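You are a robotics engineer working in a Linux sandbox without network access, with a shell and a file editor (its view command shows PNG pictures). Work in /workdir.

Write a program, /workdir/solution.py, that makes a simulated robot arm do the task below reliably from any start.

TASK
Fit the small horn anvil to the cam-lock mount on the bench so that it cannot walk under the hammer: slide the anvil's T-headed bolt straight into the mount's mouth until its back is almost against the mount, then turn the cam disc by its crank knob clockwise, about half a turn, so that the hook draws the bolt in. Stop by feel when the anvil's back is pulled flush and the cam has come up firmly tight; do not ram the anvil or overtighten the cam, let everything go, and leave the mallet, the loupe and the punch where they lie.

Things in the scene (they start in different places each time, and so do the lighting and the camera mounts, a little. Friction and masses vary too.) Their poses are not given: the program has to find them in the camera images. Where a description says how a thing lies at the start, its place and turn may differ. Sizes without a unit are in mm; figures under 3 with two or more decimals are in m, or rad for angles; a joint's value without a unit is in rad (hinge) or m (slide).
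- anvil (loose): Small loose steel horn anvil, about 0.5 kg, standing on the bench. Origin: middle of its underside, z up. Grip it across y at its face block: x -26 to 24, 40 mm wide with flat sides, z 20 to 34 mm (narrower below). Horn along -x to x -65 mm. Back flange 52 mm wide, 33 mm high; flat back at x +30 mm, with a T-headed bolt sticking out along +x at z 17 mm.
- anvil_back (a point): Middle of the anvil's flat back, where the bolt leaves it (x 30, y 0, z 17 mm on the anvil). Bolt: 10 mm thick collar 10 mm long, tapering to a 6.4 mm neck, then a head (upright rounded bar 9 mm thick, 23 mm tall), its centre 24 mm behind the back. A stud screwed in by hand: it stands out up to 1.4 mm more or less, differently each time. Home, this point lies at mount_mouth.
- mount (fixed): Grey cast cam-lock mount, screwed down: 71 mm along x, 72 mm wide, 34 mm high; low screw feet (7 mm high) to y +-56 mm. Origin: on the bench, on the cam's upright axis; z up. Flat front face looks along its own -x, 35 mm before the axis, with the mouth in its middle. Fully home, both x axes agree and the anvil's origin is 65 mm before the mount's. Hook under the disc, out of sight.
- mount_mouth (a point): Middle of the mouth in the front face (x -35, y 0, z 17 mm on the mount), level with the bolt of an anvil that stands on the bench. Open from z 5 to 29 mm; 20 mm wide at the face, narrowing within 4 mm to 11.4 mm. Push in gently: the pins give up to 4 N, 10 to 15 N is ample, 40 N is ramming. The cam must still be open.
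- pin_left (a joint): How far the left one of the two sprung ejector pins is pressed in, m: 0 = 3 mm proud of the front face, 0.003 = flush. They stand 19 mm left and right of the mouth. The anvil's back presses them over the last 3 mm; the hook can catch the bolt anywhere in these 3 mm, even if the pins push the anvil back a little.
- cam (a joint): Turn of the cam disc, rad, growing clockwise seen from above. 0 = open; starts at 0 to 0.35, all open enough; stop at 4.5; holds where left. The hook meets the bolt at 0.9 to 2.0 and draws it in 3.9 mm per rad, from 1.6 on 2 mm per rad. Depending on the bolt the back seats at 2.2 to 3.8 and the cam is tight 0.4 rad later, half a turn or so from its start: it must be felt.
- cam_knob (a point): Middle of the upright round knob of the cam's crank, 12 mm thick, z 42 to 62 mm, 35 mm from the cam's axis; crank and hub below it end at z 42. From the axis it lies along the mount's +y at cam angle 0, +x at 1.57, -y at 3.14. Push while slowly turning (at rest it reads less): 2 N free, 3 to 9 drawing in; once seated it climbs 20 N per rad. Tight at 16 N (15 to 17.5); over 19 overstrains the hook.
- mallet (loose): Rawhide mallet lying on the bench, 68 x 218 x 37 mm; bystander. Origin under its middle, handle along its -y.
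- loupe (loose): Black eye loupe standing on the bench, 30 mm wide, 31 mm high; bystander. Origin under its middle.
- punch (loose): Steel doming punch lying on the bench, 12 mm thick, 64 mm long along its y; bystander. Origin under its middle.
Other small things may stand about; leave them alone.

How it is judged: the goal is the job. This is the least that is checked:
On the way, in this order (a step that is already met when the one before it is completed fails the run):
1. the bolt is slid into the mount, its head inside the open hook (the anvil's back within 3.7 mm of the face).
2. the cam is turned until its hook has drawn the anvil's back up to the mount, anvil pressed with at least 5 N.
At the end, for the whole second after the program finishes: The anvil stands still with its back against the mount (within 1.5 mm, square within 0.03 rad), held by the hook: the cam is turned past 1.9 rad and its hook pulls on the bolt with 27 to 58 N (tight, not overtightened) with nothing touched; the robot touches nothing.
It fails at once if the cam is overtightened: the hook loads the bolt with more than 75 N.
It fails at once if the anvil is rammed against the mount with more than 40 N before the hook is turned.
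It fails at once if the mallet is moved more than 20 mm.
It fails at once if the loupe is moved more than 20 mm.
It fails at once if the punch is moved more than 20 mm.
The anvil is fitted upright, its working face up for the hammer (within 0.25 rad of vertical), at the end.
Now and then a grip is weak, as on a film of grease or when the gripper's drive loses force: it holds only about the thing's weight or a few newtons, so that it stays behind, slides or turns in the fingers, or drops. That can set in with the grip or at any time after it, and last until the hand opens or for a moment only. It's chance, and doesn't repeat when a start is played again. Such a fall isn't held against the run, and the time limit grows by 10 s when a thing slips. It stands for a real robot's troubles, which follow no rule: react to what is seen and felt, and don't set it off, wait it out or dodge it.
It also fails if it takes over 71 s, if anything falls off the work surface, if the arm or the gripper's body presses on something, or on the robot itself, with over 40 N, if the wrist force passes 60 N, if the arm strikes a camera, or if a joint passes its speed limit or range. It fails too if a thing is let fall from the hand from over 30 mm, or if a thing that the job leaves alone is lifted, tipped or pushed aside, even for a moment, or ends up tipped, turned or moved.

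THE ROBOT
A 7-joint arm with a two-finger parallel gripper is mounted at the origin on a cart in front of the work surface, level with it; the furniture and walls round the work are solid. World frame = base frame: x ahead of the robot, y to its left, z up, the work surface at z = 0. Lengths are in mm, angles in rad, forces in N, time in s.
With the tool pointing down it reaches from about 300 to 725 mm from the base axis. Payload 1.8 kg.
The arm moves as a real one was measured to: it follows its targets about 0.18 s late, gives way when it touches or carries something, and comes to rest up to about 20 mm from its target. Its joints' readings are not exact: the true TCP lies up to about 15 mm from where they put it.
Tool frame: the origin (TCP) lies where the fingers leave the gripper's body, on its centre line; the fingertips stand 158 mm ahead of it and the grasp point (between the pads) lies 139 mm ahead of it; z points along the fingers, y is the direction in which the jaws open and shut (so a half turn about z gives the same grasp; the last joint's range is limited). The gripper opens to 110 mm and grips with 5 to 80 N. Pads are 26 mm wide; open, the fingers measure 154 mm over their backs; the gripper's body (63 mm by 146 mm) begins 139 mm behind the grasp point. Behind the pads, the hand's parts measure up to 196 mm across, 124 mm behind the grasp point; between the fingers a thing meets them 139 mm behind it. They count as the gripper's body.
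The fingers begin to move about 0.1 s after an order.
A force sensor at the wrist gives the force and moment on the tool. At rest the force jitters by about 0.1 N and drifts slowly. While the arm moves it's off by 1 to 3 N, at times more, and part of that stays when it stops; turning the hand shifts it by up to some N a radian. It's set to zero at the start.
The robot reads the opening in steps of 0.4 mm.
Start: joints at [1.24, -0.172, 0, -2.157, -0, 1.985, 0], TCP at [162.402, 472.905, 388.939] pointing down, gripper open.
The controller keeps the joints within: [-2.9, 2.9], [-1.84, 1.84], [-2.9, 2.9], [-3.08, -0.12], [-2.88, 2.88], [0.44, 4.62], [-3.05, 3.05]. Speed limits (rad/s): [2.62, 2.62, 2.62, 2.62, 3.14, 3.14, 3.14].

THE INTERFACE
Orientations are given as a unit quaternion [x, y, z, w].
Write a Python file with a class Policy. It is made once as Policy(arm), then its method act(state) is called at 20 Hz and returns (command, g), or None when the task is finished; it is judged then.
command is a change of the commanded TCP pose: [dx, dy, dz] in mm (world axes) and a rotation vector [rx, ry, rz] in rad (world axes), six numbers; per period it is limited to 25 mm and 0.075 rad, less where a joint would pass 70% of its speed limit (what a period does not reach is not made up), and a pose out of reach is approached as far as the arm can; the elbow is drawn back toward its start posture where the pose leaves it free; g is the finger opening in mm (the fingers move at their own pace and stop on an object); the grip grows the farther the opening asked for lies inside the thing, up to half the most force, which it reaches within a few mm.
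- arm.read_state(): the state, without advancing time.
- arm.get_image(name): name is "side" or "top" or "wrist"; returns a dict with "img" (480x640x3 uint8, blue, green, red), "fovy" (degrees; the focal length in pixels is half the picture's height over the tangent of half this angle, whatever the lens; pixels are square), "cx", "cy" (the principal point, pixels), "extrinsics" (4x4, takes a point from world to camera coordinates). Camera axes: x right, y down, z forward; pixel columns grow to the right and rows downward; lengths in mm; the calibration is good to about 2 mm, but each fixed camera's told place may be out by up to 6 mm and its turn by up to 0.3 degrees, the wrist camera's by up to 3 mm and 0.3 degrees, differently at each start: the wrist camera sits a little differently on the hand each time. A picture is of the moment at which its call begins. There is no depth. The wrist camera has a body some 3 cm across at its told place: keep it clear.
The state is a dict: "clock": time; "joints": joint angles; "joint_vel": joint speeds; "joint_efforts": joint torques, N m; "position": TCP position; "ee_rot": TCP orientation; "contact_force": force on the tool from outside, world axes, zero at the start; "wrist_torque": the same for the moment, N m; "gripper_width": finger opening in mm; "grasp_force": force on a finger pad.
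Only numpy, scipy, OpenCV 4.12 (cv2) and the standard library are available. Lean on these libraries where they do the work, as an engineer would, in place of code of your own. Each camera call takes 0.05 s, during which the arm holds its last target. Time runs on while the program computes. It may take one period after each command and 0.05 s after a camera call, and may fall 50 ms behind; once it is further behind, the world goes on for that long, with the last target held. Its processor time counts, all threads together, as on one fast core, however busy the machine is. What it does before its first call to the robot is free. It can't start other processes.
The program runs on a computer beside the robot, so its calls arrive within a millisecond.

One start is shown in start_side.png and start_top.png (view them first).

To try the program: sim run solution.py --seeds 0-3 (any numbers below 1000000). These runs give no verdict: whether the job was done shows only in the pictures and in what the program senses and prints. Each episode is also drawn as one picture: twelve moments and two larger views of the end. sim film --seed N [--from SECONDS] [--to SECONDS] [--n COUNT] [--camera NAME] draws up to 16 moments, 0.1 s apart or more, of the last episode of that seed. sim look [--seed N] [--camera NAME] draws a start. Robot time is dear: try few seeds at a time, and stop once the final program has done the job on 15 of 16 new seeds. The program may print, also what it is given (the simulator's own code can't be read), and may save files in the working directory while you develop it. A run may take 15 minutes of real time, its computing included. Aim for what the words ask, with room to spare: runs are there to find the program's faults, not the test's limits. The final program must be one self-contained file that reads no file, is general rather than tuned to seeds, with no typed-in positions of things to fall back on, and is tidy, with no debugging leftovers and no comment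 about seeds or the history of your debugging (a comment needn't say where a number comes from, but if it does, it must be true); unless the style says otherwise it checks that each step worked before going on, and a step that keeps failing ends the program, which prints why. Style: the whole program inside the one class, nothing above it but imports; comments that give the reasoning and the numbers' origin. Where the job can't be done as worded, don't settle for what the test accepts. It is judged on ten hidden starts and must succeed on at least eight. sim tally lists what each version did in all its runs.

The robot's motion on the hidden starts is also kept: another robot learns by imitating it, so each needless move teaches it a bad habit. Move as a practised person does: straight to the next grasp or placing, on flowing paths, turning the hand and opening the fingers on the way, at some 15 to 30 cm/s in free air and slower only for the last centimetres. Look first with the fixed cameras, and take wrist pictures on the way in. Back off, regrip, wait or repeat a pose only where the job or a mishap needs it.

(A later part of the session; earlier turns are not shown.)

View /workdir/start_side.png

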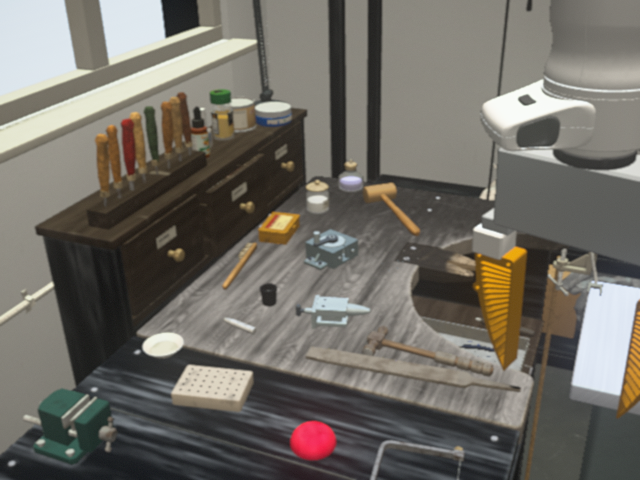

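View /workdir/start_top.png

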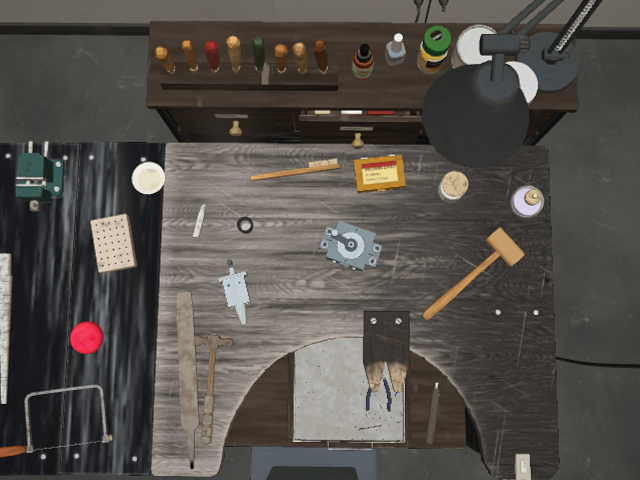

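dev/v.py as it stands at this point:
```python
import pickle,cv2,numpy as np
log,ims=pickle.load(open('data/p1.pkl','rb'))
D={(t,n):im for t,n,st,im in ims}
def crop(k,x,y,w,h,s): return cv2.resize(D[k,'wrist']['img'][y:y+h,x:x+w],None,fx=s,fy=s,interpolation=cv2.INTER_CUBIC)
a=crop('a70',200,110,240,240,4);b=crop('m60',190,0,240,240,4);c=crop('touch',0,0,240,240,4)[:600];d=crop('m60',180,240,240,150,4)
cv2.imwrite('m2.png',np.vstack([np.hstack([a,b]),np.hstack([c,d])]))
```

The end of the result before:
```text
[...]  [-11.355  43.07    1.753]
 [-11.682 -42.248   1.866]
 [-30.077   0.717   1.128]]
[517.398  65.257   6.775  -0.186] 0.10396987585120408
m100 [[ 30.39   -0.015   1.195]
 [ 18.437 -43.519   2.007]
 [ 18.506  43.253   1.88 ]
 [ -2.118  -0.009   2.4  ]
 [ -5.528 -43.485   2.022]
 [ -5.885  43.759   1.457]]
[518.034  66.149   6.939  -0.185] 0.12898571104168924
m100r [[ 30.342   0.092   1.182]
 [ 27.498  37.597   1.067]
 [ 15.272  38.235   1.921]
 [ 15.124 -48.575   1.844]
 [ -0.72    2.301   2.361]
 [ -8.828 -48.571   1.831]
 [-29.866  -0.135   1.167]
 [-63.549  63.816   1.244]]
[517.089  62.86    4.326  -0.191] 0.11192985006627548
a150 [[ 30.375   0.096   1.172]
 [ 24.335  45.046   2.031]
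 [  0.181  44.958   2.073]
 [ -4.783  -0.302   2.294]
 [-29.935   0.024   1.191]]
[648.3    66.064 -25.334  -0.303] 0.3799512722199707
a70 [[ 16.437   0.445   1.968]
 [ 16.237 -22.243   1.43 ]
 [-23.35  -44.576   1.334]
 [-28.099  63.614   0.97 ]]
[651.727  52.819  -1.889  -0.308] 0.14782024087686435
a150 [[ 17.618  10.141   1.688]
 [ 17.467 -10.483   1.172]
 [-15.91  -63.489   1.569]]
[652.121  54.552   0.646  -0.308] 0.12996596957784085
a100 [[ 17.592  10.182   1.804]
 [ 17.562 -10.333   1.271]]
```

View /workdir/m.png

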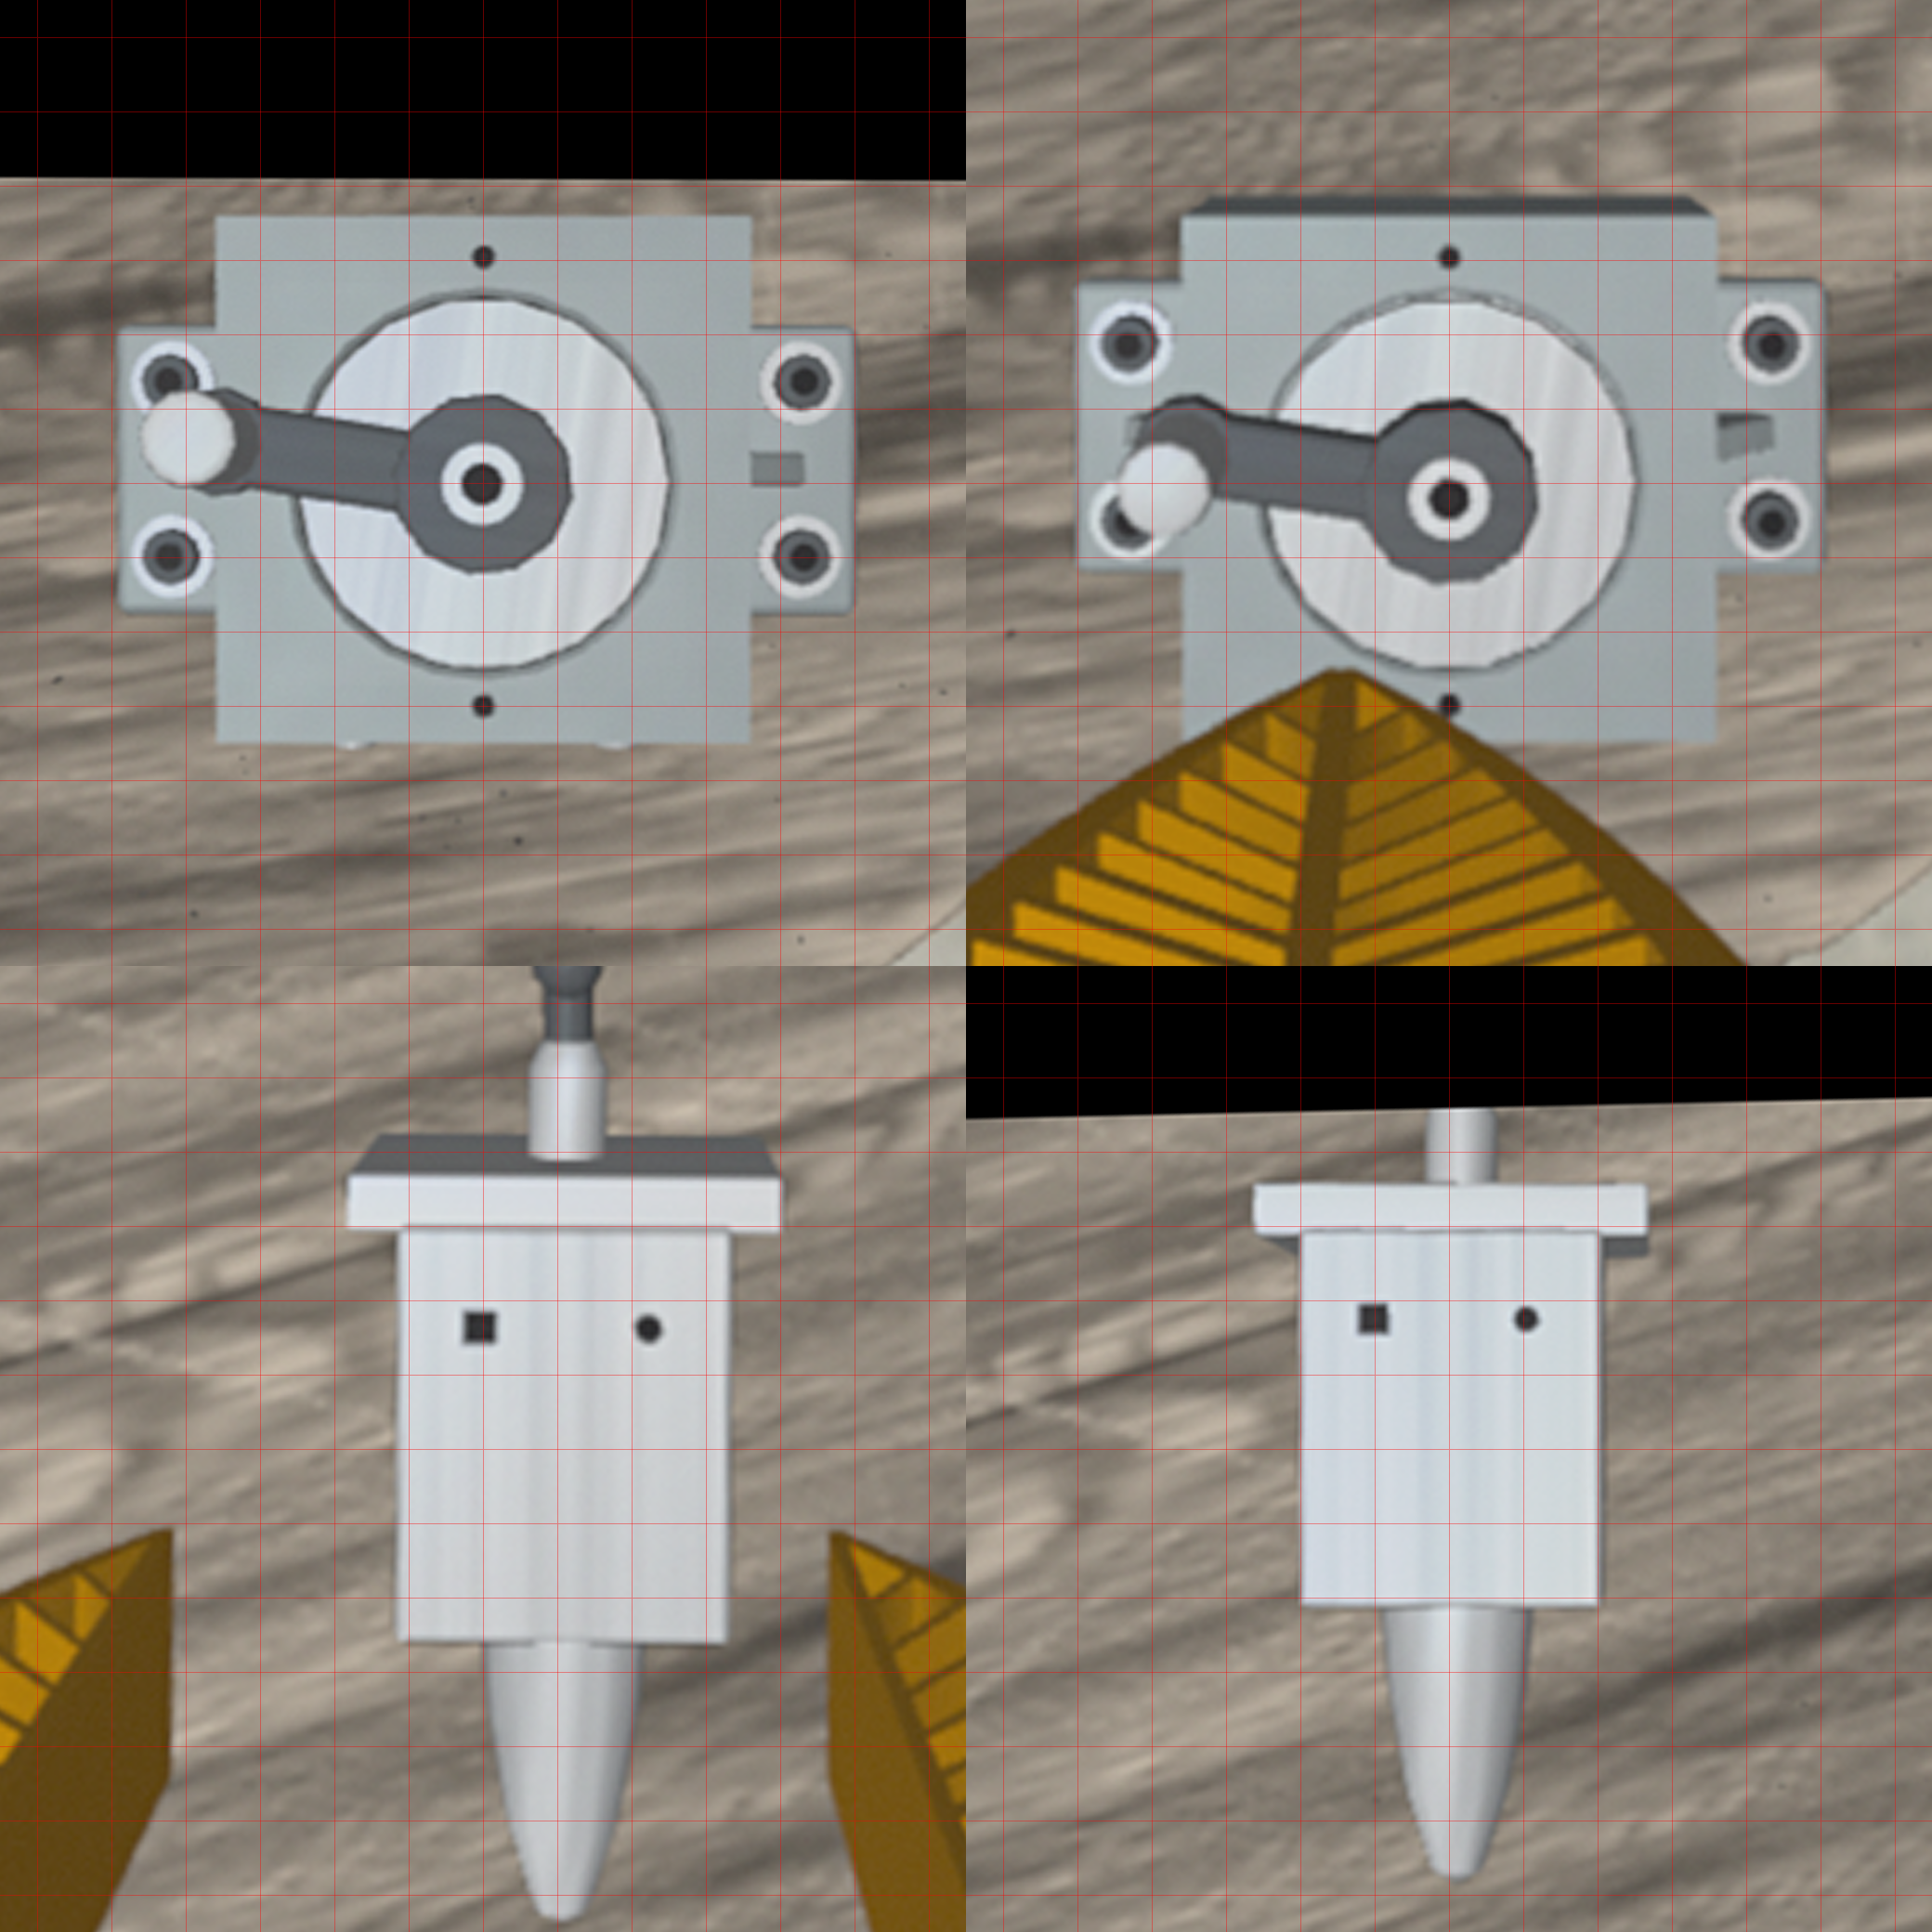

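```bash
cd /workdir; cat > solution.py <<'E'
import cv2
import numpy as np
from scipy.ndimage import uniform_filter1d
from scipy.optimize import least_squares
from scipy.spatial.transform import Rotation


class Policy:
    """Slides the anvil's bolt into the cam-lock mount and turns the cam tight by feel.

    A pose is [x, y, z, yaw]: of a thing's origin, or of the point between the fingertips with
    the tool pointing down. The top camera gives first guesses. The wrist camera corrects them
    on the way in; it shares the error of the joint readings, so that error drops out.
    Each step of the job is a generator that yields once per control period.
    """

    class Failed(Exception):
        """A step keeps failing, or cannot be repeated safely."""

    # From the task's description (mm, N, rad, s).
    PERIOD = 0.05
    FINGER = 158.0          # TCP to fingertips
    TOP = 34.0              # height of the anvil and of the mount
    HOME = 65.0             # the anvil's origin before the mount's, when flush
    BOLT = 30.0             # back to tip of the longest bolt: 24 + 4.5 + 1.4
    CRANK = 35.0
    TIGHT = 16.0

    # Chosen from those sizes.
    GRIP_Z = 13.0           # fingertips 7 below the face block, so that the pads cover its sides
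    KNOB_Z = 48.0           # fingertips 6 above the crank, 14 down the knob
    CARRY_Z = 45.0          # the anvil's underside clears the tallest bystander (37)
    STANDOFF = BOLT + 7.0   # back to face where the anvil is set down

    # The arm as a spring with dry friction, fitted to logged motion and joint torques.
    LINKS = ((0, 333, 0), (0, 0, -1), (0, 316, 1), (82.5, 0, 1),
             (-82.5, 384, -1), (0, 0, 1), (88, 0, 1))    # a, d, twist in quarter turns
    FLANGE = 83.5                                        # flange to TCP
    JOINT_SPRING = np.diag([40.0, 30, 50, 25, 35, 25, 10])
    FLANGE_SPRING = np.diag([400.0, 400, 400, 15, 15, 15])
    FRICTION = np.array([0.74, 1.05, 0.62, 0.95, 0.6, 0.72, 0.43])
    SAG = (2.6, 7.3)        # weight the arm does not carry by itself, at flange and elbow
    LAG = 0.2

    def __init__(self, arm):
        self.arm = arm
        self.shapes = {"anvil": self.anvil_shape(), "mount": self.mount_shape()}
        self.job = None

    def act(self, state):
        self.sense(state)
        if self.job is None:
            self.start_servo()
            self.job = self.fit_anvil()
        try:
            next(self.job)
        except StopIteration:
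            return None
        except self.Failed as why:
            print("Stopped:", why)
            return None
        return self.servo(), self.opening

    # ------------------------------------------------------------------ the job

    def fit_anvil(self):
        self.survey()
        for _ in range(4):
            trouble = yield from self.pick()
            trouble = trouble or (yield from self.carry())
            trouble = trouble or (yield from self.slide_in())
            trouble = trouble or (yield from self.go_to_knob(check_anvil=True))
            if not trouble:
                break
            print("Trying again:", trouble)
            yield from self.let_go_and_look()
        else:
            raise self.Failed("the bolt could not be put into the mount: " + trouble)
        yield from self.tighten()

    def survey(self):
        """Find both parts anywhere within the arm's reach, turned any way."""
        view = self.look("top")
        ahead = np.array([550.0, 0, 0, 0])
        self.anvil = self.find("anvil", view, ahead, 400, np.pi)
        self.mount = self.find("mount", view, ahead, 400, np.pi)
        if self.anvil is None or self.mount is None:
            raise self.Failed("the top camera does not show both the anvil and the mount")
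        self.cam = self.cam_angle(view)

    def pick(self):
        """Come down on the face block, the wrist camera on the bolt's side, and grip it."""
        seen = []

        def grip_pose():
            return self.anvil + [0, 0, self.GRIP_Z, 0]

        def look():
            pose = self.find("anvil", self.look(), self.anvil, 8 if seen else 30, 0.1)
            if pose is not None:
                self.anvil = pose
                seen.append(pose)

        def trouble():
            if not seen and self.goal[2] < self.anvil[2] + 55:
                return "the wrist camera does not show the anvil"
            if self.force[2] > 8:
                return "the fingers met something on the way down"

        self.opening = 64
        above = grip_pose()[:3] + [0, 0, 72]
        stop = yield from self.travel([above], grip_pose, rounding=80, trouble=trouble,
                                      looks={170: look, 110: look, 65: look})
        if stop:
            return stop
        yield from self.settle(2.5)
        self.free = False
        self.opening = 30
        yield from self.wait(0.8, lambda: self.state["grasp_force"] > 25)
        if not 36 < self.state["gripper_width"] < 44:
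            return "the fingers did not close on the face block"
        self.held = self.relative(self.tip, self.anvil)
        self.held[1] = self.held[3] = 0
        self.picked_at = self.tip.copy()
        return None if self.see_held(self.look(), first=True) else "the anvil is not in the hand"

    def carry(self):
        """Lift the anvil, take it round the mount and set it down in line with the mouth."""
        self.shifted, self.weight, seen = False, None, []
        weights = []

        def landing():
            return self.hand_for_gap(self.STANDOFF)

        def look():
            view = self.look()
            self.shifted |= not self.see_held(view)
            if self.see_mount(view, 8 if seen else 30):
                seen.append(view)

        def trouble():
            height = self.tip[2] - self.picked_at[2]
            if height > 20:
                weights.append(-self.force[2])
            if self.state["gripper_width"] < 33 or len(weights) >= 4 and np.mean(weights[-4:]) < 1.5:
                return "the anvil has left the hand"
            if np.hypot(*self.force[:2]) > 15:
                return "the anvil met something on the way"

        self.load[2] = 5.0
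        way = self.way_round_mount(self.goal, landing())
        stop = yield from self.travel(way, lambda: landing() + [0, 0, 2, 0], rounding=50,
                                      speed=220, trouble=trouble,
                                      looks={110: look, 60: look, 25: look})
        if stop:
            return stop
        if not seen:
            return "the wrist camera does not show the mount"
        yield from self.settle(2.0, 0.4)

        # The head has 0.5 mm of room above and below, so the bench has to set its height.
        self.load[2] = 0.0
        self.zero_xy = self.force[:2].copy()
        self.yielding = np.array([[0.0, 0, 1]])
        floor = self.goal[2] - 14
        while self.force[2] < -2.0:
            if self.goal[2] < floor:
                return "the bench was not felt under the anvil"
            self.goal[2] -= 20 * self.dt
            yield
        self.goal[2] = self.tip[2] - 1.0
        return "the anvil has shifted in the hand" if self.shifted else None

    def slide_in(self):
        """Slide along the mount's axis until the back presses the pins, then let go."""
        axis = self.heading(self.mount[3])
        self.yielding = np.array([[0.0, 0, 1], axis])
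        for _ in range(3):
            aim = self.gap_by_hand(self.goal)
            pushing, looks = 0.0, [self.BOLT + 5, 12]
            while self.gap_by_hand(self.tip) > 1.0 and pushing < 12 and aim > -15:
                gap = self.gap_by_hand(self.tip)
                if looks and gap < looks[0]:
                    looks.pop(0)
                    view = self.look()
                    self.see_mount(view, 0)
                    self.see_held(view)
                aim -= np.clip(2.0 * aim, 14, 40) * self.dt
                self.goal[[0, 1, 3]] = self.hand_for_gap(aim)[[0, 1, 3]]
                pushing = -(self.force[:2] - self.zero_xy) @ axis[:2]
                self.load[:2] += 0.3 * (0.7 * max(pushing, 0) * axis[:2] - self.load[:2])
                yield
            # Take the push off first, so that neither the arm nor the pins fling the anvil.
            self.goal[:2] = self.tip[:2]
            self.load[:] = 0
            yield
            view = self.look()
            if not self.see_mount(view, 0):
                return "the wrist camera does not show the mount"
            self.see_held(view)
            if self.gap_by_hand(self.tip) < 3.0:
                yield from self.wait(0.15)
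                yield from self.open_hand(54)
                return None
            if pushing >= 12:
                break
        yield from self.travel([], lambda: np.r_[self.hand_for_gap(self.STANDOFF)[:2],
                                                 self.goal[2:]], speed=60)
        return "the bolt did not go in"

    def go_to_knob(self, check_anvil=False):
        """Rise, turn the jaws across the crank and come down around the knob."""
        gaps = []

        def look():
            view = self.look()
            if self.see_mount(view, 6):
                self.cam = self.cam_angle(view)
                gaps.append(self.seen_gap(view))

        def narrow():
            self.opening = 32

        def trouble():
            if check_anvil and gaps and gaps[0] > 3.6:
                return "the anvil does not stand at the mount"
            if self.force[2] > 8:
                return "the fingers met something on the way to the knob"

        knob = self.knob_pose(self.cam)
        clear = knob[2] + 34
        way = [np.r_[self.goal[:2], clear], np.r_[knob[:2], clear]]
        length = clear - self.goal[2] + np.linalg.norm(way[1] - way[0]) + 34
        stop = yield from self.travel(way, lambda: self.knob_pose(self.cam), rounding=44,
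                                      speed=200, trouble=trouble, turn=(0.15, 0.85),
                                      looks={length - 35: look, 75: narrow})
        if stop:
            return stop
        yield from self.settle(3.0, 0.3)

    def tighten(self):
        for _ in range(3):
            push = yield from self.turn_cam()
            print("push", push)
            yield from self.travel([], lambda up=self.goal + [0, 0, 60, 0]: up, speed=150)
            yield from self.wait(0.3)
            return

    def turn_cam(self):
        """Push the knob round with one pad until it takes 16 N; the hand turns with the crank."""
        self.opening = 14
        yield from self.wait(0.2)
        self.free = False
        aim, rate, push = self.cam, 0.0, 0.0
        while push < self.TIGHT and aim < 4.6:
            along = self.heading(self.mount[3] - self.cam)
            push += 0.6 * (-self.force @ along - push)
            rate = min(rate + 3 * self.dt, np.clip(0.09 * (self.TIGHT + 1 - push), 0.15, 1.2))
            aim += rate * self.dt
            self.goal = self.knob_pose(aim)
            self.goal[3] = max(self.goal[3], self.tip[3] + self.state["joints"][6] - 2.85)
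            self.load += 0.4 * (0.8 * push * self.heading(self.mount[3] - aim) - self.load)
            yield
            x, y = self.relative(self.mount, self.tip)[:2]
            self.cam += self.wrap(np.arctan2(x, y) - self.cam)
        self.goal = self.knob_pose(self.cam - 0.06)
        self.goal[3] = self.tip[3]
        self.load[:] = 0
        self.trim[:] = 0
        yield from self.wait(0.4)
        yield from self.open_hand(32)
        return push

    def let_go_and_look(self):
        raise self.Failed("no recovery yet")
        yield

    # ------------------------------------------------------------------ geometry of the job

    def hand_for_gap(self, gap):
        """Hand pose that puts the held anvil on the mount's axis, its back `gap` from the face."""
        anvil = self.compose(self.mount, [-self.HOME - gap, 0, 0, 0])
        return self.compose(anvil, self.relative(self.held, np.zeros(4)))

    def gap_by_hand(self, hand):
        return -self.relative(self.mount, self.compose(hand, self.held))[0] - self.HOME

    def knob_pose(self, cam):
        return self.compose(self.mount, [self.CRANK * np.sin(cam), self.CRANK * np.cos(cam),
                                         self.KNOB_Z, np.pi / 2 - cam])

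    def way_round_mount(self, start, end):
        """Waypoints of the flattest bow that keeps the anvil from passing over the mount.

        Should it drop, it then lands on the bench. The anvil's middle stays 88 from the cam's
        axis (the mount's corner 50, the anvil's 38), its centre line 42 from the knob.
        """
        u = np.linspace(0, 1, 25)[:, None]
        line = start + u * (end - start)
        across = self.heading(np.arctan2(*(end - start)[1::-1]) + np.pi / 2)[:2]
        spine = np.linspace(-60, 55, 8)[:, None, None] * np.c_[np.cos(line[:, 3]), np.sin(line[:, 3])]
        knob = self.knob_pose(self.cam)[:2]
        for bow in sorted(range(-150, 151, 10), key=abs):
            xy = line[:, :2] + 4 * u * (1 - u) * bow * across
            to_axis = np.linalg.norm(xy - self.mount[:2], axis=1)
            to_knob = np.linalg.norm(xy + spine - knob, axis=2).min(axis=0)
            if (to_axis.min() >= min(88, to_axis[0]) and to_knob.min() >= min(42, to_knob[0])
                    and np.linalg.norm(xy, axis=1).max() <= max(700, np.hypot(*start[:2]))):
                return np.c_[xy, line[:, 2] + self.CARRY_Z]
        return line[:, :3] + [0, 0, 75]

    @staticmethod
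    def wrap(angle):
        return (angle + np.pi) % (2 * np.pi) - np.pi

    @staticmethod
    def heading(yaw):
        return np.array([np.cos(yaw), np.sin(yaw), 0.0])

    @staticmethod
    def matrix(pose):
        c, s = np.cos(pose[3]), np.sin(pose[3])
        return np.array([[c, -s, 0, pose[0]], [s, c, 0, pose[1]], [0, 0, 1, pose[2]], [0, 0, 0, 1]])

    def compose(self, frame, pose):
        return np.r_[(self.matrix(frame) @ np.r_[pose[:3], 1])[:3], frame[3] + pose[3]]

    def relative(self, frame, pose):
        return np.r_[self.matrix(frame)[:3, :3].T @ (pose[:3] - frame[:3]),
                     self.wrap(pose[3] - frame[3])]

    # ------------------------------------------------------------------ moving

    def travel(self, waypoints, target, rounding=0, speed=290, looks=None, trouble=None,
               turn=(0.0, 0.8)):
        """One flowing move through `waypoints` to `target()`, which may change on the way.

        `looks` maps a distance still to go to a function called once there. The hand turns over
        the share `turn` of the way. The move ends early with what `trouble()` reports.
        """
        start, end = self.goal.copy(), target()
        corners = np.vstack([start[:3], *waypoints, end[:3]])
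        run = np.r_[0, np.cumsum(np.linalg.norm(np.diff(corners, axis=0), axis=1))]
        along = np.linspace(0, run[-1], max(int(run[-1]), 4))
        path = np.column_stack([np.interp(along, run, column) for column in corners.T])
        half = min(rounding // 2, len(path) - 1)
        if half:
            padded = np.pad(path, ((half, half), (0, 0)), "reflect", reflect_type="odd")
            path = uniform_filter1d(padded, 2 * half + 1, axis=0)[half:-half]
        share = np.clip((np.linspace(0, 1, len(path)) - turn[0]) / (turn[1] - turn[0]), 0, 1)
        share = uniform_filter1d(share, len(path) // 5 + 1, mode="nearest")
        share = (share - share[0]) / (share[-1] - share[0])
        path = np.c_[path, start[3] + (end[3] - start[3]) * share]

        # Speed: at most 1.3 rad/s of turning, 900 mm/s2 in bends, 700 speeding up, 400 slowing.
        steps = np.diff(path, axis=0)
        length = np.linalg.norm(steps[:, :3], axis=1) + 1e-6
        bend = np.linalg.norm(np.gradient(steps[:, :3] / length[:, None], axis=0), axis=1) / length
        limit = np.minimum.reduce([np.full(len(length), float(speed)), np.sqrt(900 / (bend + 1e-9)),
                                   1.3 * length / (np.abs(steps[:, 3]) + 1e-9)]) ** 2
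        run = np.cumsum(length) - length / 2
        left = length.sum() - run
        limit = np.minimum(1400 * run + np.minimum.accumulate(np.minimum(limit - 1400 * run, 0)),
                           800 * left + np.minimum.accumulate(
                               np.minimum(limit - 800 * left, 0)[::-1])[::-1])
        times = np.r_[0, np.cumsum(length / np.sqrt(limit))]

        looks = sorted((looks or {}).items(), key=lambda item: -item[0])
        shift, now = np.zeros(4), 0.0
        while True:
            now += self.dt
            missing = target() - end - shift
            shift += missing * min(0.3, 4.0 / (np.linalg.norm(missing[:3]) + 1e-9))
            self.goal = np.array([np.interp(now, times, column) for column in path.T]) + shift
            yield
            why = trouble and trouble()
            if why:
                return why
            if looks and np.interp(now, times[1:], left) < looks[0][0]:
                looks.pop(0)[1]()
            elif now >= times[-1] and np.linalg.norm(missing[:3]) < 1:
                self.goal = target()
                return None

    def wait(self, seconds, done=None):
        end = self.clock + seconds - 0.01
        while self.clock < end and not (done and done()):
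            yield

    def settle(self, tolerance, seconds=0.8):
        yield from self.wait(seconds, lambda: np.linalg.norm(self.goal[:3] - self.tip[:3]) < tolerance)

    def open_hand(self, opening):
        self.opening = opening
        yield from self.wait(0.6, lambda: self.state["gripper_width"] > opening - 8)
        self.load[:] = 0
        self.yielding = np.zeros((0, 3))
        self.free = True

    # ------------------------------------------------------------------ sensing and servo

    def sense(self, state):
        first = self.job is None
        self.state = state
        self.dt = self.PERIOD if first else min(state["clock"] - self.clock, 1.5 * self.PERIOD)
        self.clock = state["clock"]
        self.turned = Rotation.from_quat(state["ee_rot"]).as_matrix()
        yaw = np.arctan2(self.turned[1, 0], self.turned[0, 0])
        if not first:
            yaw = self.tip[3] + self.wrap(yaw - self.tip[3])
        self.tip = np.r_[state["position"] + self.FINGER * self.turned[:, 2], yaw]

        # The force sensor has one offset that turns with the hand and one that does not. Both
        # are fitted to the readings of the empty hand, the slow ones counting most.
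        if first:
            self.free = True
            self.zero_fit = [1e-3 * np.eye(5), np.zeros(5)]
        terms = np.c_[self.turned[:, :2], np.eye(3)]
        reading = np.asarray(state["contact_force"], float)
        normal, moment = self.zero_fit
        self.force = reading - terms @ np.linalg.solve(normal, moment)
        if self.free and abs(self.force[2]) < 3:
            weight = 1 / (1 + (np.linalg.norm(state["joint_vel"]) / 0.15) ** 2)
            normal += weight * terms.T @ terms
            moment += weight * terms.T @ reading

    def start_servo(self):
        self.goal = self.tip.copy()
        self.trail = [(self.clock - 1, self.goal.copy()), (self.clock - self.PERIOD, self.goal.copy())]
        self.opening = self.state["gripper_width"]
        self.load = np.zeros(3)             # force the fingertips are to exert
        self.trim = np.zeros(6)
        self.yielding = np.zeros((0, 3))    # directions in contact, where errors are not summed
        # The arm starts with its target upright and, as it sags, 4.5 mm above the reading.
        self.sent = (self.state["position"] + [0, 0, 4.5], self.upright(self.tip[3]))

    @staticmethod
    def upright(yaw):
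        return Rotation.from_euler("xz", [np.pi, yaw])

    def jacobians(self):
        """Jacobians (in m) of the elbow, the flange and the fingertips."""
        frame, frames = np.eye(4), []
        for (a, d, twist), q in zip(self.LINKS, self.state["joints"]):
            c, s, ct = np.cos(q), np.sin(q), 1 - abs(twist)
            frame = frame @ [[c, -s, 0, a], [s * ct, c * ct, -twist, -twist * d],
                             [s * twist, c * twist, ct, ct * d], [0, 0, 0, 1]]
            frames.append(frame)
        axes, origins = np.array(frames)[:, :3, 2], np.array(frames)[:, :3, 3]
        flange = self.state["position"] - self.FLANGE * self.turned[:, 2]
        elbow, flange, tips = (np.c_[np.cross(axes, point - origins) / 1000, axes].T
                               for point in (origins[3], flange, self.tip[:3]))
        elbow[:, 3:] = 0
        return elbow, flange, tips

    def servo(self):
        """The command that brings the fingertips to self.goal.

        The arm is soft (about 0.5 N/mm) and its joints stick, so the target is set off by the
        stretch that friction, weight and load need; feedback removes what is left.
        """
        self.trail = self.trail[-12:] + [(self.clock, self.goal.copy())]
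        times, goals = (np.array(column) for column in zip(*self.trail))
        due, recent = (np.array([np.interp(self.clock - ago, times, column) for column in goals.T])
                       for ago in (self.LAG, 0.1))
        tilt = (self.upright(due[3]) * Rotation.from_matrix(self.turned.T)).as_rotvec()
        error = np.r_[(due[:3] - self.tip[:3]) / 1000, tilt]
        pace = (self.goal - recent) / 0.1
        twist = np.r_[pace[:3] / 1000, 0, 0, pace[3]]

        elbow, flange, tips = self.jacobians()
        summed = np.r_[error[:3] - self.yielding.T @ (self.yielding @ error[:3]), tilt]
        wanted = np.linalg.pinv(tips) @ (twist + self.LAM * summed)
        torque = (self.FC * self.FRICTION * np.tanh(wanted / self.EPS) + self.SAG[0] * flange[2]
                  + self.SAG[1] * elbow[2] + tips[:3].T @ self.load)
        spring = flange.T @ self.FLANGE_SPRING @ flange + self.JOINT_SPRING
        bound = np.array([0.012] * 3 + [0.04] * 3)
        self.trim = np.clip(self.trim + self.KI * self.dt * np.clip(summed, -bound / 4, bound / 4),
                            -bound, bound)
        offset = (tips @ np.linalg.solve(spring, torque) + self.trim
                  + self.KP * np.clip(error, -bound, bound))

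        turned = Rotation.from_rotvec(offset[3:]) * self.upright(self.goal[3])
        position = self.goal[:3] + 1000 * offset[:3] - turned.apply([0, 0, self.FINGER])
        move, turn = position - self.sent[0], (turned * self.sent[1].inv()).as_rotvec()
        # Stay inside the controller's limits per period, or its target would differ from ours.
        scale = 1 / max(1, np.linalg.norm(move) / 24.5, np.linalg.norm(turn) / 0.074)
        self.sent = (self.sent[0] + scale * move, Rotation.from_rotvec(scale * turn) * self.sent[1])
        return scale * np.r_[move, turn]

    LAM, FC, EPS, KI, KP = 3.0, 0.9, 0.02, 1.5, 0.5

    # ------------------------------------------------------------------ seeing

    @staticmethod
    def edge(a, b, z, bright=1):
        """Points along a straight edge, the thing on its left: x, y, z, direction, polarity."""
        a, b = np.array(a, float), np.array(b, float)
        length = np.linalg.norm(b - a)
        points = np.linspace(a, b, max(2, int(length / 1.5)))
        return np.c_[points, np.tile([z, *(b - a) / length, 0, bright], (len(points), 1))]

    @staticmethod
    def ring(x, y, z, radius, bright):
        a = np.linspace(0, 2 * np.pi, max(8, int(2 * radius)), endpoint=False)
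        return np.c_[x + radius * np.cos(a), y + radius * np.sin(a), 0 * a + z,
                     -np.sin(a), np.cos(a), 0 * a, 0 * a + bright]

    def anvil_shape(self):
        """Patches (outline, brightness) and edges as seen from above.

        Sizes not in the task's description were measured in rectified wrist pictures.
        """
        patches = [([(-26, -20), (24, -20), (24, 20), (-26, 20)], 1.0),
                   ([(24, -26), (30, -26), (30, 26), (24, 26)], 1.0),
                   ([(-26, 10), (-45, 8), (-63, 3), (-63, -3), (-45, -8), (-26, -10)], 0.7),
                   ([(30, -5), (43, -5), (43, 5), (30, 5)], 0.6),
                   ([(43, -3), (58, -5), (58, 5), (43, 3)], -0.4)]
        edges = [self.edge((-24, -19.8), (22, -19.8), 33.5), self.edge((22, 19.8), (-24, 19.8), 33.5),
                 self.edge((-25.8, 18), (-25.8, 11), 33.5), self.edge((-25.8, -11), (-25.8, -18), 33.5),
                 self.edge((30, -24), (30, -7), 33), self.edge((30, 7), (30, 24), 33),
                 self.edge((25, -26), (29.5, -26), 33), self.edge((29.5, 26), (25, 26), 33),
                 self.ring(12, 10, 34, 2.0, -1), self.ring(12, -10, 34, 1.6, -1)]
        return {"patches": patches, "box": (-72, 66, 34), "edges": np.vstack(edges)}

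    def mount_shape(self):
        def disc(x, y, radius):
            return self.ring(x, y, 0, radius, 0)[:, :2]

        patches = [([(-19, -55), (19, -55), (19, 55), (-19, 55)], 0.3),
                   ([(-35, -36), (36, -36), (36, 36), (-35, 36)], 0.3),
                   (disc(0, 0, 25), 1.0), (disc(0, 0, 12), -0.5), (disc(0, 0, 4), 0.3),
                   ([(-5, 0), (5, 0), (11, 30), (0, 32)], -0.5), (disc(6, 35, 5), 0.8)]
        patches += [(disc(x, y, 4), -0.5) for x in (-13, 13) for y in (-47, 47)]
        edges = [self.edge((-35, 34), (-35, -34), 34, 0), self.edge((36, -34), (36, 34), 34, 0),
                 self.edge((-33, -36), (-25, -36), 34, 0), self.edge((27, -36), (34, -36), 34, 0),
                 self.edge((-25, 36), (-33, 36), 34, 0), self.edge((34, 36), (27, 36), 34, 0),
                 self.ring(0, 0, 34, 24.8, 1), self.ring(0, 0, 42.5, 5.3, 1),
                 self.ring(30.4, 0, 34, 1.5, -1), self.ring(-30, 0, 34, 1.5, -1)]
        return {"patches": patches, "box": (-44, 45, 63), "edges": np.vstack(edges)}

    def look(self, camera="wrist"):
        """A picture with its projection, and the hand's pose at that moment."""
        state = self.arm.read_state()
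        shot = self.arm.get_image(camera)
        focal = 240 / np.tan(np.radians(shot["fovy"]) / 2)
        lens = np.array([[focal, 0, shot["cx"]], [0, focal, shot["cy"]], [0, 0, 1]])
        blue, green, red = cv2.split(cv2.GaussianBlur(shot["img"].astype(np.float32), (0, 0), 0.7))
        # Steel is bluer than wood under any of the lights; the fingers are a deep yellow.
        layers = cv2.merge([(blue + green + red) / 3, 100 * cv2.log((blue + 10) / (red + 10))])
        hidden = cv2.dilate((layers[..., 1] < -70).astype(np.uint8), np.ones((5, 5), np.uint8))
        turned = Rotation.from_quat(state["ee_rot"]).as_matrix()
        hand = np.r_[state["position"] + self.FINGER * turned[:, 2],
                     np.arctan2(turned[1, 0], turned[0, 0])]
        return {"P": lens @ np.asarray(shot["extrinsics"])[:3], "layers": layers,
                "shown": 1 - hidden, "fixed": camera != "wrist", "hand": hand}

    def project(self, view, pose, points):
        seen = np.c_[points, np.ones(len(points))] @ (view["P"] @ self.matrix(pose)).T
        return seen[:, :2] / seen[:, 2:]

    @staticmethod
    def sample(image, pixels):
        pixels = pixels.astype(np.float32)
        return cv2.remap(image, pixels[..., 0], pixels[..., 1], cv2.INTER_LINEAR)

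    def find(self, name, view, guess, reach, swing):
        """Pose of a part within `reach` mm and `swing` rad of `guess`, or None."""
        pose = guess
        if swing > 0.2:
            pose, _ = self.match(name, view, pose, reach, np.arange(-swing, swing, np.pi / 18), 3.0)
            reach, swing = 6, 0.12
        if reach:
            pose, score = self.match(name, view, pose, reach, np.linspace(-swing, swing, 5), 1.5)
            if view["fixed"]:
                return pose if score > 0.45 else None
        pose, share = self.fit_edges(name, view, pose)
        return pose if share > 0.6 else None

    def match(self, name, view, guess, reach, turns, cell):
        """Best correlation of the part's top view with the picture laid flat at its height."""
        shape = self.shapes[name]
        back, front, side = shape["box"]
        size = np.round([(front - back) / cell, 2 * side / cell]).astype(int)
        bright, steel = np.zeros((2, 4 * size[1], 4 * size[0]), np.float32)
        for outline, value in shape["patches"]:
            corners = np.round((np.array(outline) - [back, -side]) * 4 / cell + 1.5).astype(np.int32)
            cv2.fillPoly(bright, [corners], value)
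            cv2.fillPoly(steel, [corners], 1.0)
        patterns = [cv2.resize(p, size, interpolation=cv2.INTER_AREA) for p in (bright, steel)]

        shown = view["shown"][..., None]
        plain = np.median(view["layers"][::8, ::8][view["shown"][::8, ::8] > 0], axis=0)
        layers = cv2.blur((view["layers"] - plain) * shown, (1, 1) if view["fixed"] else (3, 3))
        margin = int(np.ceil(reach / cell))
        flat = np.array([[cell, 0, back - margin * cell], [0, cell, -side - margin * cell],
                         [0, 0, self.TOP], [0, 0, 1]])
        best = (guess, -1.0)
        for turn in turns:
            frame = guess + [0, 0, 0, turn]
            image = cv2.warpPerspective(layers, view["P"] @ self.matrix(frame) @ flat, size + 2 * margin,
                                        flags=cv2.INTER_LINEAR | cv2.WARP_INVERSE_MAP)
            scores = sum(cv2.matchTemplate(layer, pattern, cv2.TM_CCOEFF_NORMED)
                         for layer, pattern in zip(cv2.split(image), patterns)) / 2
            _, score, _, (x, y) = cv2.minMaxLoc(scores)
            if score > best[1]:
                best = (self.compose(frame, [(x - margin) * cell, (y - margin) * cell, 0, 0]), score)
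        return best

    def fit_edges(self, name, view, guess):
        """Pose that lays the part's edges on the picture's, and the share of them that agree.

        The part's known size gives its distance, and so the height of the bench.
        """
        edges, pose = self.shapes[name]["edges"], np.array(guess, float)
        for reach in (7, 4, 2):
            pixels = self.project(view, pose, edges[:, :3])
            shown = self.sample(view["shown"], pixels[None])[0] > 0
            if shown.mean() < 0.35:
                return pose, 0.0
            points, pixels, polarity = edges[shown, :3], pixels[shown], edges[shown, 6:]
            along = self.project(view, pose, points + edges[shown, 3:6]) - pixels
            inward = along[:, ::-1] * [1, -1] / np.linalg.norm(along, axis=1, keepdims=True)
            offsets = np.arange(-reach - 0.75, reach + 0.76, 0.25)
            profile = self.sample(view["layers"], pixels[:, None] + inward[:, None] * offsets[:, None])
            step = profile[:, 6:] - profile[:, :-6]
            strength = np.where(polarity, polarity * step[..., 0], np.hypot(step[..., 0], 2 * step[..., 1]))
            found = pixels + inward * offsets[3:-3][strength.argmax(axis=1), None]
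            clear = strength.max(axis=1) > 5

            def misses(p):
                return ((self.project(view, p, points) - found) * inward).sum(axis=1) * clear

            fit = least_squares(misses, pose, loss="cauchy", f_scale=reach / 4,
                                x_scale=[1, 1, 5, 0.03], max_nfev=8)
            pose = fit.x
        return pose, np.mean(clear & (np.abs(fit.fun) < 0.7))

    def cam_angle(self, view):
        """The crank is the dark spoke over the bright disc."""
        angles, radii = np.meshgrid(np.arange(-1, 5.2, 0.02), np.arange(14, 24, 2), indexing="ij")
        points = np.c_[(radii * np.sin(angles)).ravel(), (radii * np.cos(angles)).ravel(),
                       np.full(angles.size, 41.0)]
        pixels = self.project(view, self.mount, points).reshape(*angles.shape, 2)
        bright = np.where(self.sample(view["shown"], pixels), self.sample(view["layers"], pixels)[..., 0], 255)
        return angles[uniform_filter1d(bright.mean(axis=1), 29).argmin(), 0]

    def see_mount(self, view, reach):
        pose = self.find("mount", view, self.mount, reach, 0.06)
        if pose is not None:
            self.mount = pose
        return pose is not None

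    def see_held(self, view, first=False):
        """Measure where the anvil sits in the hand; False if it is gone or has shifted."""
        pose = self.find("anvil", view, self.compose(view["hand"], self.held), 12, 0.06)
        if pose is None:
            return False
        self.held = self.relative(view["hand"], pose)
        if first:
            self.gripped = self.held.copy()
        return np.all(np.abs(self.held - self.gripped)[:3] < [2.5, 2.5, 4])

    def seen_gap(self, view):
        """Gap between the anvil's back and the mount's face; infinite if it is not about there."""
        pose = self.find("anvil", view, self.compose(self.mount, [-self.HOME - 2, 0, 0, 0]), 12, 0.06)
        if pose is None:
            return np.inf
        self.anvil = pose
        return -self.relative(self.mount, self.compose(pose, [30, 0, 0, 0]))[0] - 35
E
cat > dev/tvis.py <<'E'
import sys,pickle,glob,time;sys.path[:0]=['.','dev']
import numpy as np,cv2
cv2.setNumThreads(1)
from solution import Policy
np.set_printoptions(precision=3,suppress=True,linewidth=200)
log,ims=pickle.load(open('data/p1.pkl','rb'))
st0,d0=pickle.load(open(sorted(glob.glob('data/p0_*'))[0],'rb'))
class Arm:
    def read_state(s): return s.st
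    def get_image(s,n): return s.im
a=Arm();p=Policy(a);out=[]
om=p.match
def m(*x):
    r=om(*x);sc.append(round(r[1],2));return r
p.match=m
for s in range(36):
    a.st=st0;a.im=dict(d0['top'],img=cv2.imread(f'tops/{s}.png'));t=time.time();sc=[]
    try: p.survey()
    except Exception as e: print(s,e,sc);continue
    print(s,'%.2f'%(time.time()-t),p.anvil,p.mount,'%.2f'%p.cam,sc)
    v=p.look('top');im=cv2.resize(a.im['img'],None,fx=4,fy=4)
    for n,po in(('anvil',p.anvil),('mount',p.mount)):
        for u in p.project(v,po,p.shapes[n]['edges'][:,:3]): cv2.circle(im,tuple((u*4+1.5).astype(int)),1,(0,0,255),-1)
        c=(p.project(v,po,np.array([[0,0,34.]]))[0]*4).astype(int);out.append(cv2.resize(im[c[1]-150:c[1]+150,c[0]-150:c[0]+150],(160,160),interpolation=cv2.INTER_AREA))
    if s==0: A0,M0=p.anvil,p.mount
out+=[out[0]*0]*(72-len(out))
cv2.imwrite('m.png',np.vstack([np.hstack(out[i:i+12]) for i in range(0,72,12)]))
of=p.fit_edges
def f(*x):
    r=of(*x);sc.append(round(r[1],2));return r
p.fit_edges=f
for t_,n,st,im in ims:
    if n!='wrist':continue
    a.st=st;a.im=im;t=time.time();v=p.look()
    for n,g in(('anvil',A0),('mount',M0)):
        sc=[];r=p.find(n,v,g,30,.1)
        if r is not None and n=='mount': p.mount=r;sc.append(p.cam_angle(v))
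        print(t_,n,r,sc,'%.3f'%(time.time()-t));t=time.time()
E
python3 dev/tvis.py
```

View /workdir/m.png

```text
0 0.31 [655.104  60.714   0.     -0.289] [515.667  73.072   0.     -0.175] 0.18 [0.92, 0.93, 0.87, 0.88]
1 0.29 [545.088 174.201   0.      0.235] [641.494 -26.515   0.      0.175] 0.22 [0.89, 0.91, 0.85, 0.84]
2 the top camera does not show both the anvil and the mount [0.9, 0.91, 0.9, 0.0]
3 the top camera does not show both the anvil and the mount [0.87, 0.92, 0.96, 0.0]
4 the top camera does not show both the anvil and the mount [0.86, 0.87, 0.83, 0.0]
5 0.30 [629.664 122.653   0.     -0.409] [656.983  -8.854   0.      0.289] 0.18 [0.88, 0.91, 0.83, 0.84]
6 0.31 [662.5 282.    0.   -0. ] [ 670.863 -100.606    0.      -0.235] 0.02 [0.71, 0.72, 0.82, 0.83]
7 0.32 [620.587 196.407   0.     -0.06 ] [618.171  23.216   0.      0.349] 0.02 [0.84, 0.91, 0.84, 0.85]
8 0.29 [570.358 125.081   0.     -0.464] [560.419 -59.088   0.      0.235] 0.02 [0.87, 0.9, 0.84, 0.86]
9 0.29 [507.693  67.174   0.      0.175] [688.  78.   0.  -0.] 0.12 [0.89, 0.91, 0.83, 0.82]
10 0.29 [518.177 127.119   0.      0.584] [632.889  38.697   0.     -0.235] 0.14 [0.9, 0.91, 0.85, 0.86]
11 the top camera does not show both the anvil and the mount [0.91, 0.94, 0.96, 0.0]
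12 0.29 [523.273 181.708   0.     -0.464] [638.718 120.951   0.     -0.289] 0.22 [0.89, 0.89, 0.83, 0.84]
13 0.30 [572.503 155.91    0.      0.06 ] [650.593  25.413   0.      0.06 ] 0.16 [0.88, 0.94, 0.83, 0.86]
14 0.30 [514.073 199.326   0.      0.289] [624.698 -42.952   0.      0.289] 0.22 [0.86, 0.91, 0.84, 0.85]
15 the top camera does not show both the anvil and the mount [0.85, 0.9, 1.0, 0.0]
16 0.29 [606.3   124.306   0.      0.464] [ 649.09  -139.503    0.      -0.06 ] 0.04 [0.9, 0.93, 0.81, 0.83]
17 0.30 [463.815  91.423   0.      0.115] [554.5 -90.    0.   -0. ] 0.02 [0.78, 0.8, 0.8, 0.81]
18 0.31 [571.638 164.214   0.      0.289] [638.376  71.498   0.     -0.289] 0.18 [0.87, 0.9, 0.83, 0.83]
19 0.28 [516.482 197.367   0.     -0.349] [593.542  64.034   0.      0.175] 0.08 [0.84, 0.84, 0.85, 0.85]
20 0.28 [473.157  82.383   0.      0.758] [622.   73.5   0.   -0. ] 0.22 [0.79, 0.8, 0.85, 0.86]
21 0.30 [623.755 227.913   0.     -0.638] [603.91  -58.503   0.      0.06 ] 0.26 [0.86, 0.89, 0.83, 0.83]
22 0.29 [454.127  86.878   0.     -0.235] [ 541.  -106.5    0.    -0. ] 0.08 [0.83, 0.85, 0.84, 0.84]
23 0.25 [633.395 202.204   0.     -0.758] [647.43  -61.257   0.     -0.115] 0.18 [0.89, 0.89, 0.82, 0.84]
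24 the top camera does not show both the anvil and the mount [0.9, 0.91, 0.88, 0.0]
25 the top camera does not show both the anvil and the mount [0.89, 0.92, 0.82, 0.0]
26 the top camera does not show both the anvil and the mount [0.86, 0.88, 1.0, 0.0]
27 0.28 [678.68  167.797   0.     -0.115] [533.844  39.799   0.      0.235] 0.30 [0.86, 0.91, 0.85, 0.86]
28 0.27 [608.147 110.78    0.      0.175] [570.324 -63.434   0.      0.115] 0.04 [0.93, 0.93, 0.86, 0.86]
29 0.25 [521.786 164.305   0.      0.638] [ 634.  -112.5    0.    -0. ] 0.32 [0.91, 0.94, 0.83, 0.83]
30 0.26 [551.052 138.591   0.     -0.289] [688.18  100.489   0.     -0.12 ] 0.00 [0.91, 0.94, 0.8, 0.83]
31 0.24 [562.776  79.123   0.     -0.464] [694.09   16.497   0.     -0.06 ] 0.30 [0.87, 0.92, 0.8, 0.79]
32 the top camera does not show both the anvil and the mount [0.91, 0.92, 0.84, 0.0]
33 0.24 [451.566 109.064   0.      0.175] [541.401 -22.854   0.     -0.175] 0.04 [0.86, 0.88, 0.82, 0.82]
34 0.23 [556.048  82.401   0.     -0.349] [584.972 -47.834   0.      0.289] 0.20 [0.91, 0.92, 0.82, 0.86]
35 0.23 [607.752 266.749   0.      0.409] [502.421  21.089   0.      0.289] 0.24 [0.75, 0.79, 0.81, 0.83]
a150 anvil [656.954  51.154   3.384  -0.314] [0.94, np.float64(0.97)] 0.022
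a150 mount [516.905  62.98    4.015  -0.191] [0.65, np.float64(0.91), np.float64(0.2400000000000011)] 0.017
a70 anvil [655.471  52.283   3.731  -0.31 ] [0.9, np.float64(0.97)] 0.019
a70 mount [517.006  63.721   5.795  -0.194] [0.46, np.float64(0.86), np.float64(0.3600000000000012)] 0.018
a100 anvil [656.991  52.646   4.174  -0.31 ] [0.93, np.float64(0.98)] 0.019
a100 mount [516.673  64.015   4.278  -0.189] [0.44, np.float64(0.89), np.float64(0.2400000000000011)] 0.016
m120 anvil None [0.01, 0.0] 0.013
m120 mount [518.151  65.955  13.394  -0.182] [0.84, np.float64(0.65), np.float64(0.120000000000001)] 0.018
m60 anvil None [0.06, 0.0] 0.013
m60 mount [517.064  67.051   7.055  -0.183] [0.82, np.float64(0.9), np.float64(0.16000000000000103)] 0.016
m100 anvil None [0.41, 0.0] 0.013
m100 mount [517.228  65.339   5.918  -0.185] [0.72, np.float64(0.86), np.float64(0.20000000000000107)] 0.017
m100r anvil [658.175  55.169   7.317  -0.303] [0.81, np.float64(0.93)] 0.018
m100r mount [518.029  66.216   6.857  -0.184] [0.73, np.float64(0.92), np.float64(0.16000000000000103)] 0.017
touch anvil None [0.75, np.float64(0.59)] 0.018
touch mount None [0.46, np.float64(0.55)] 0.019
```

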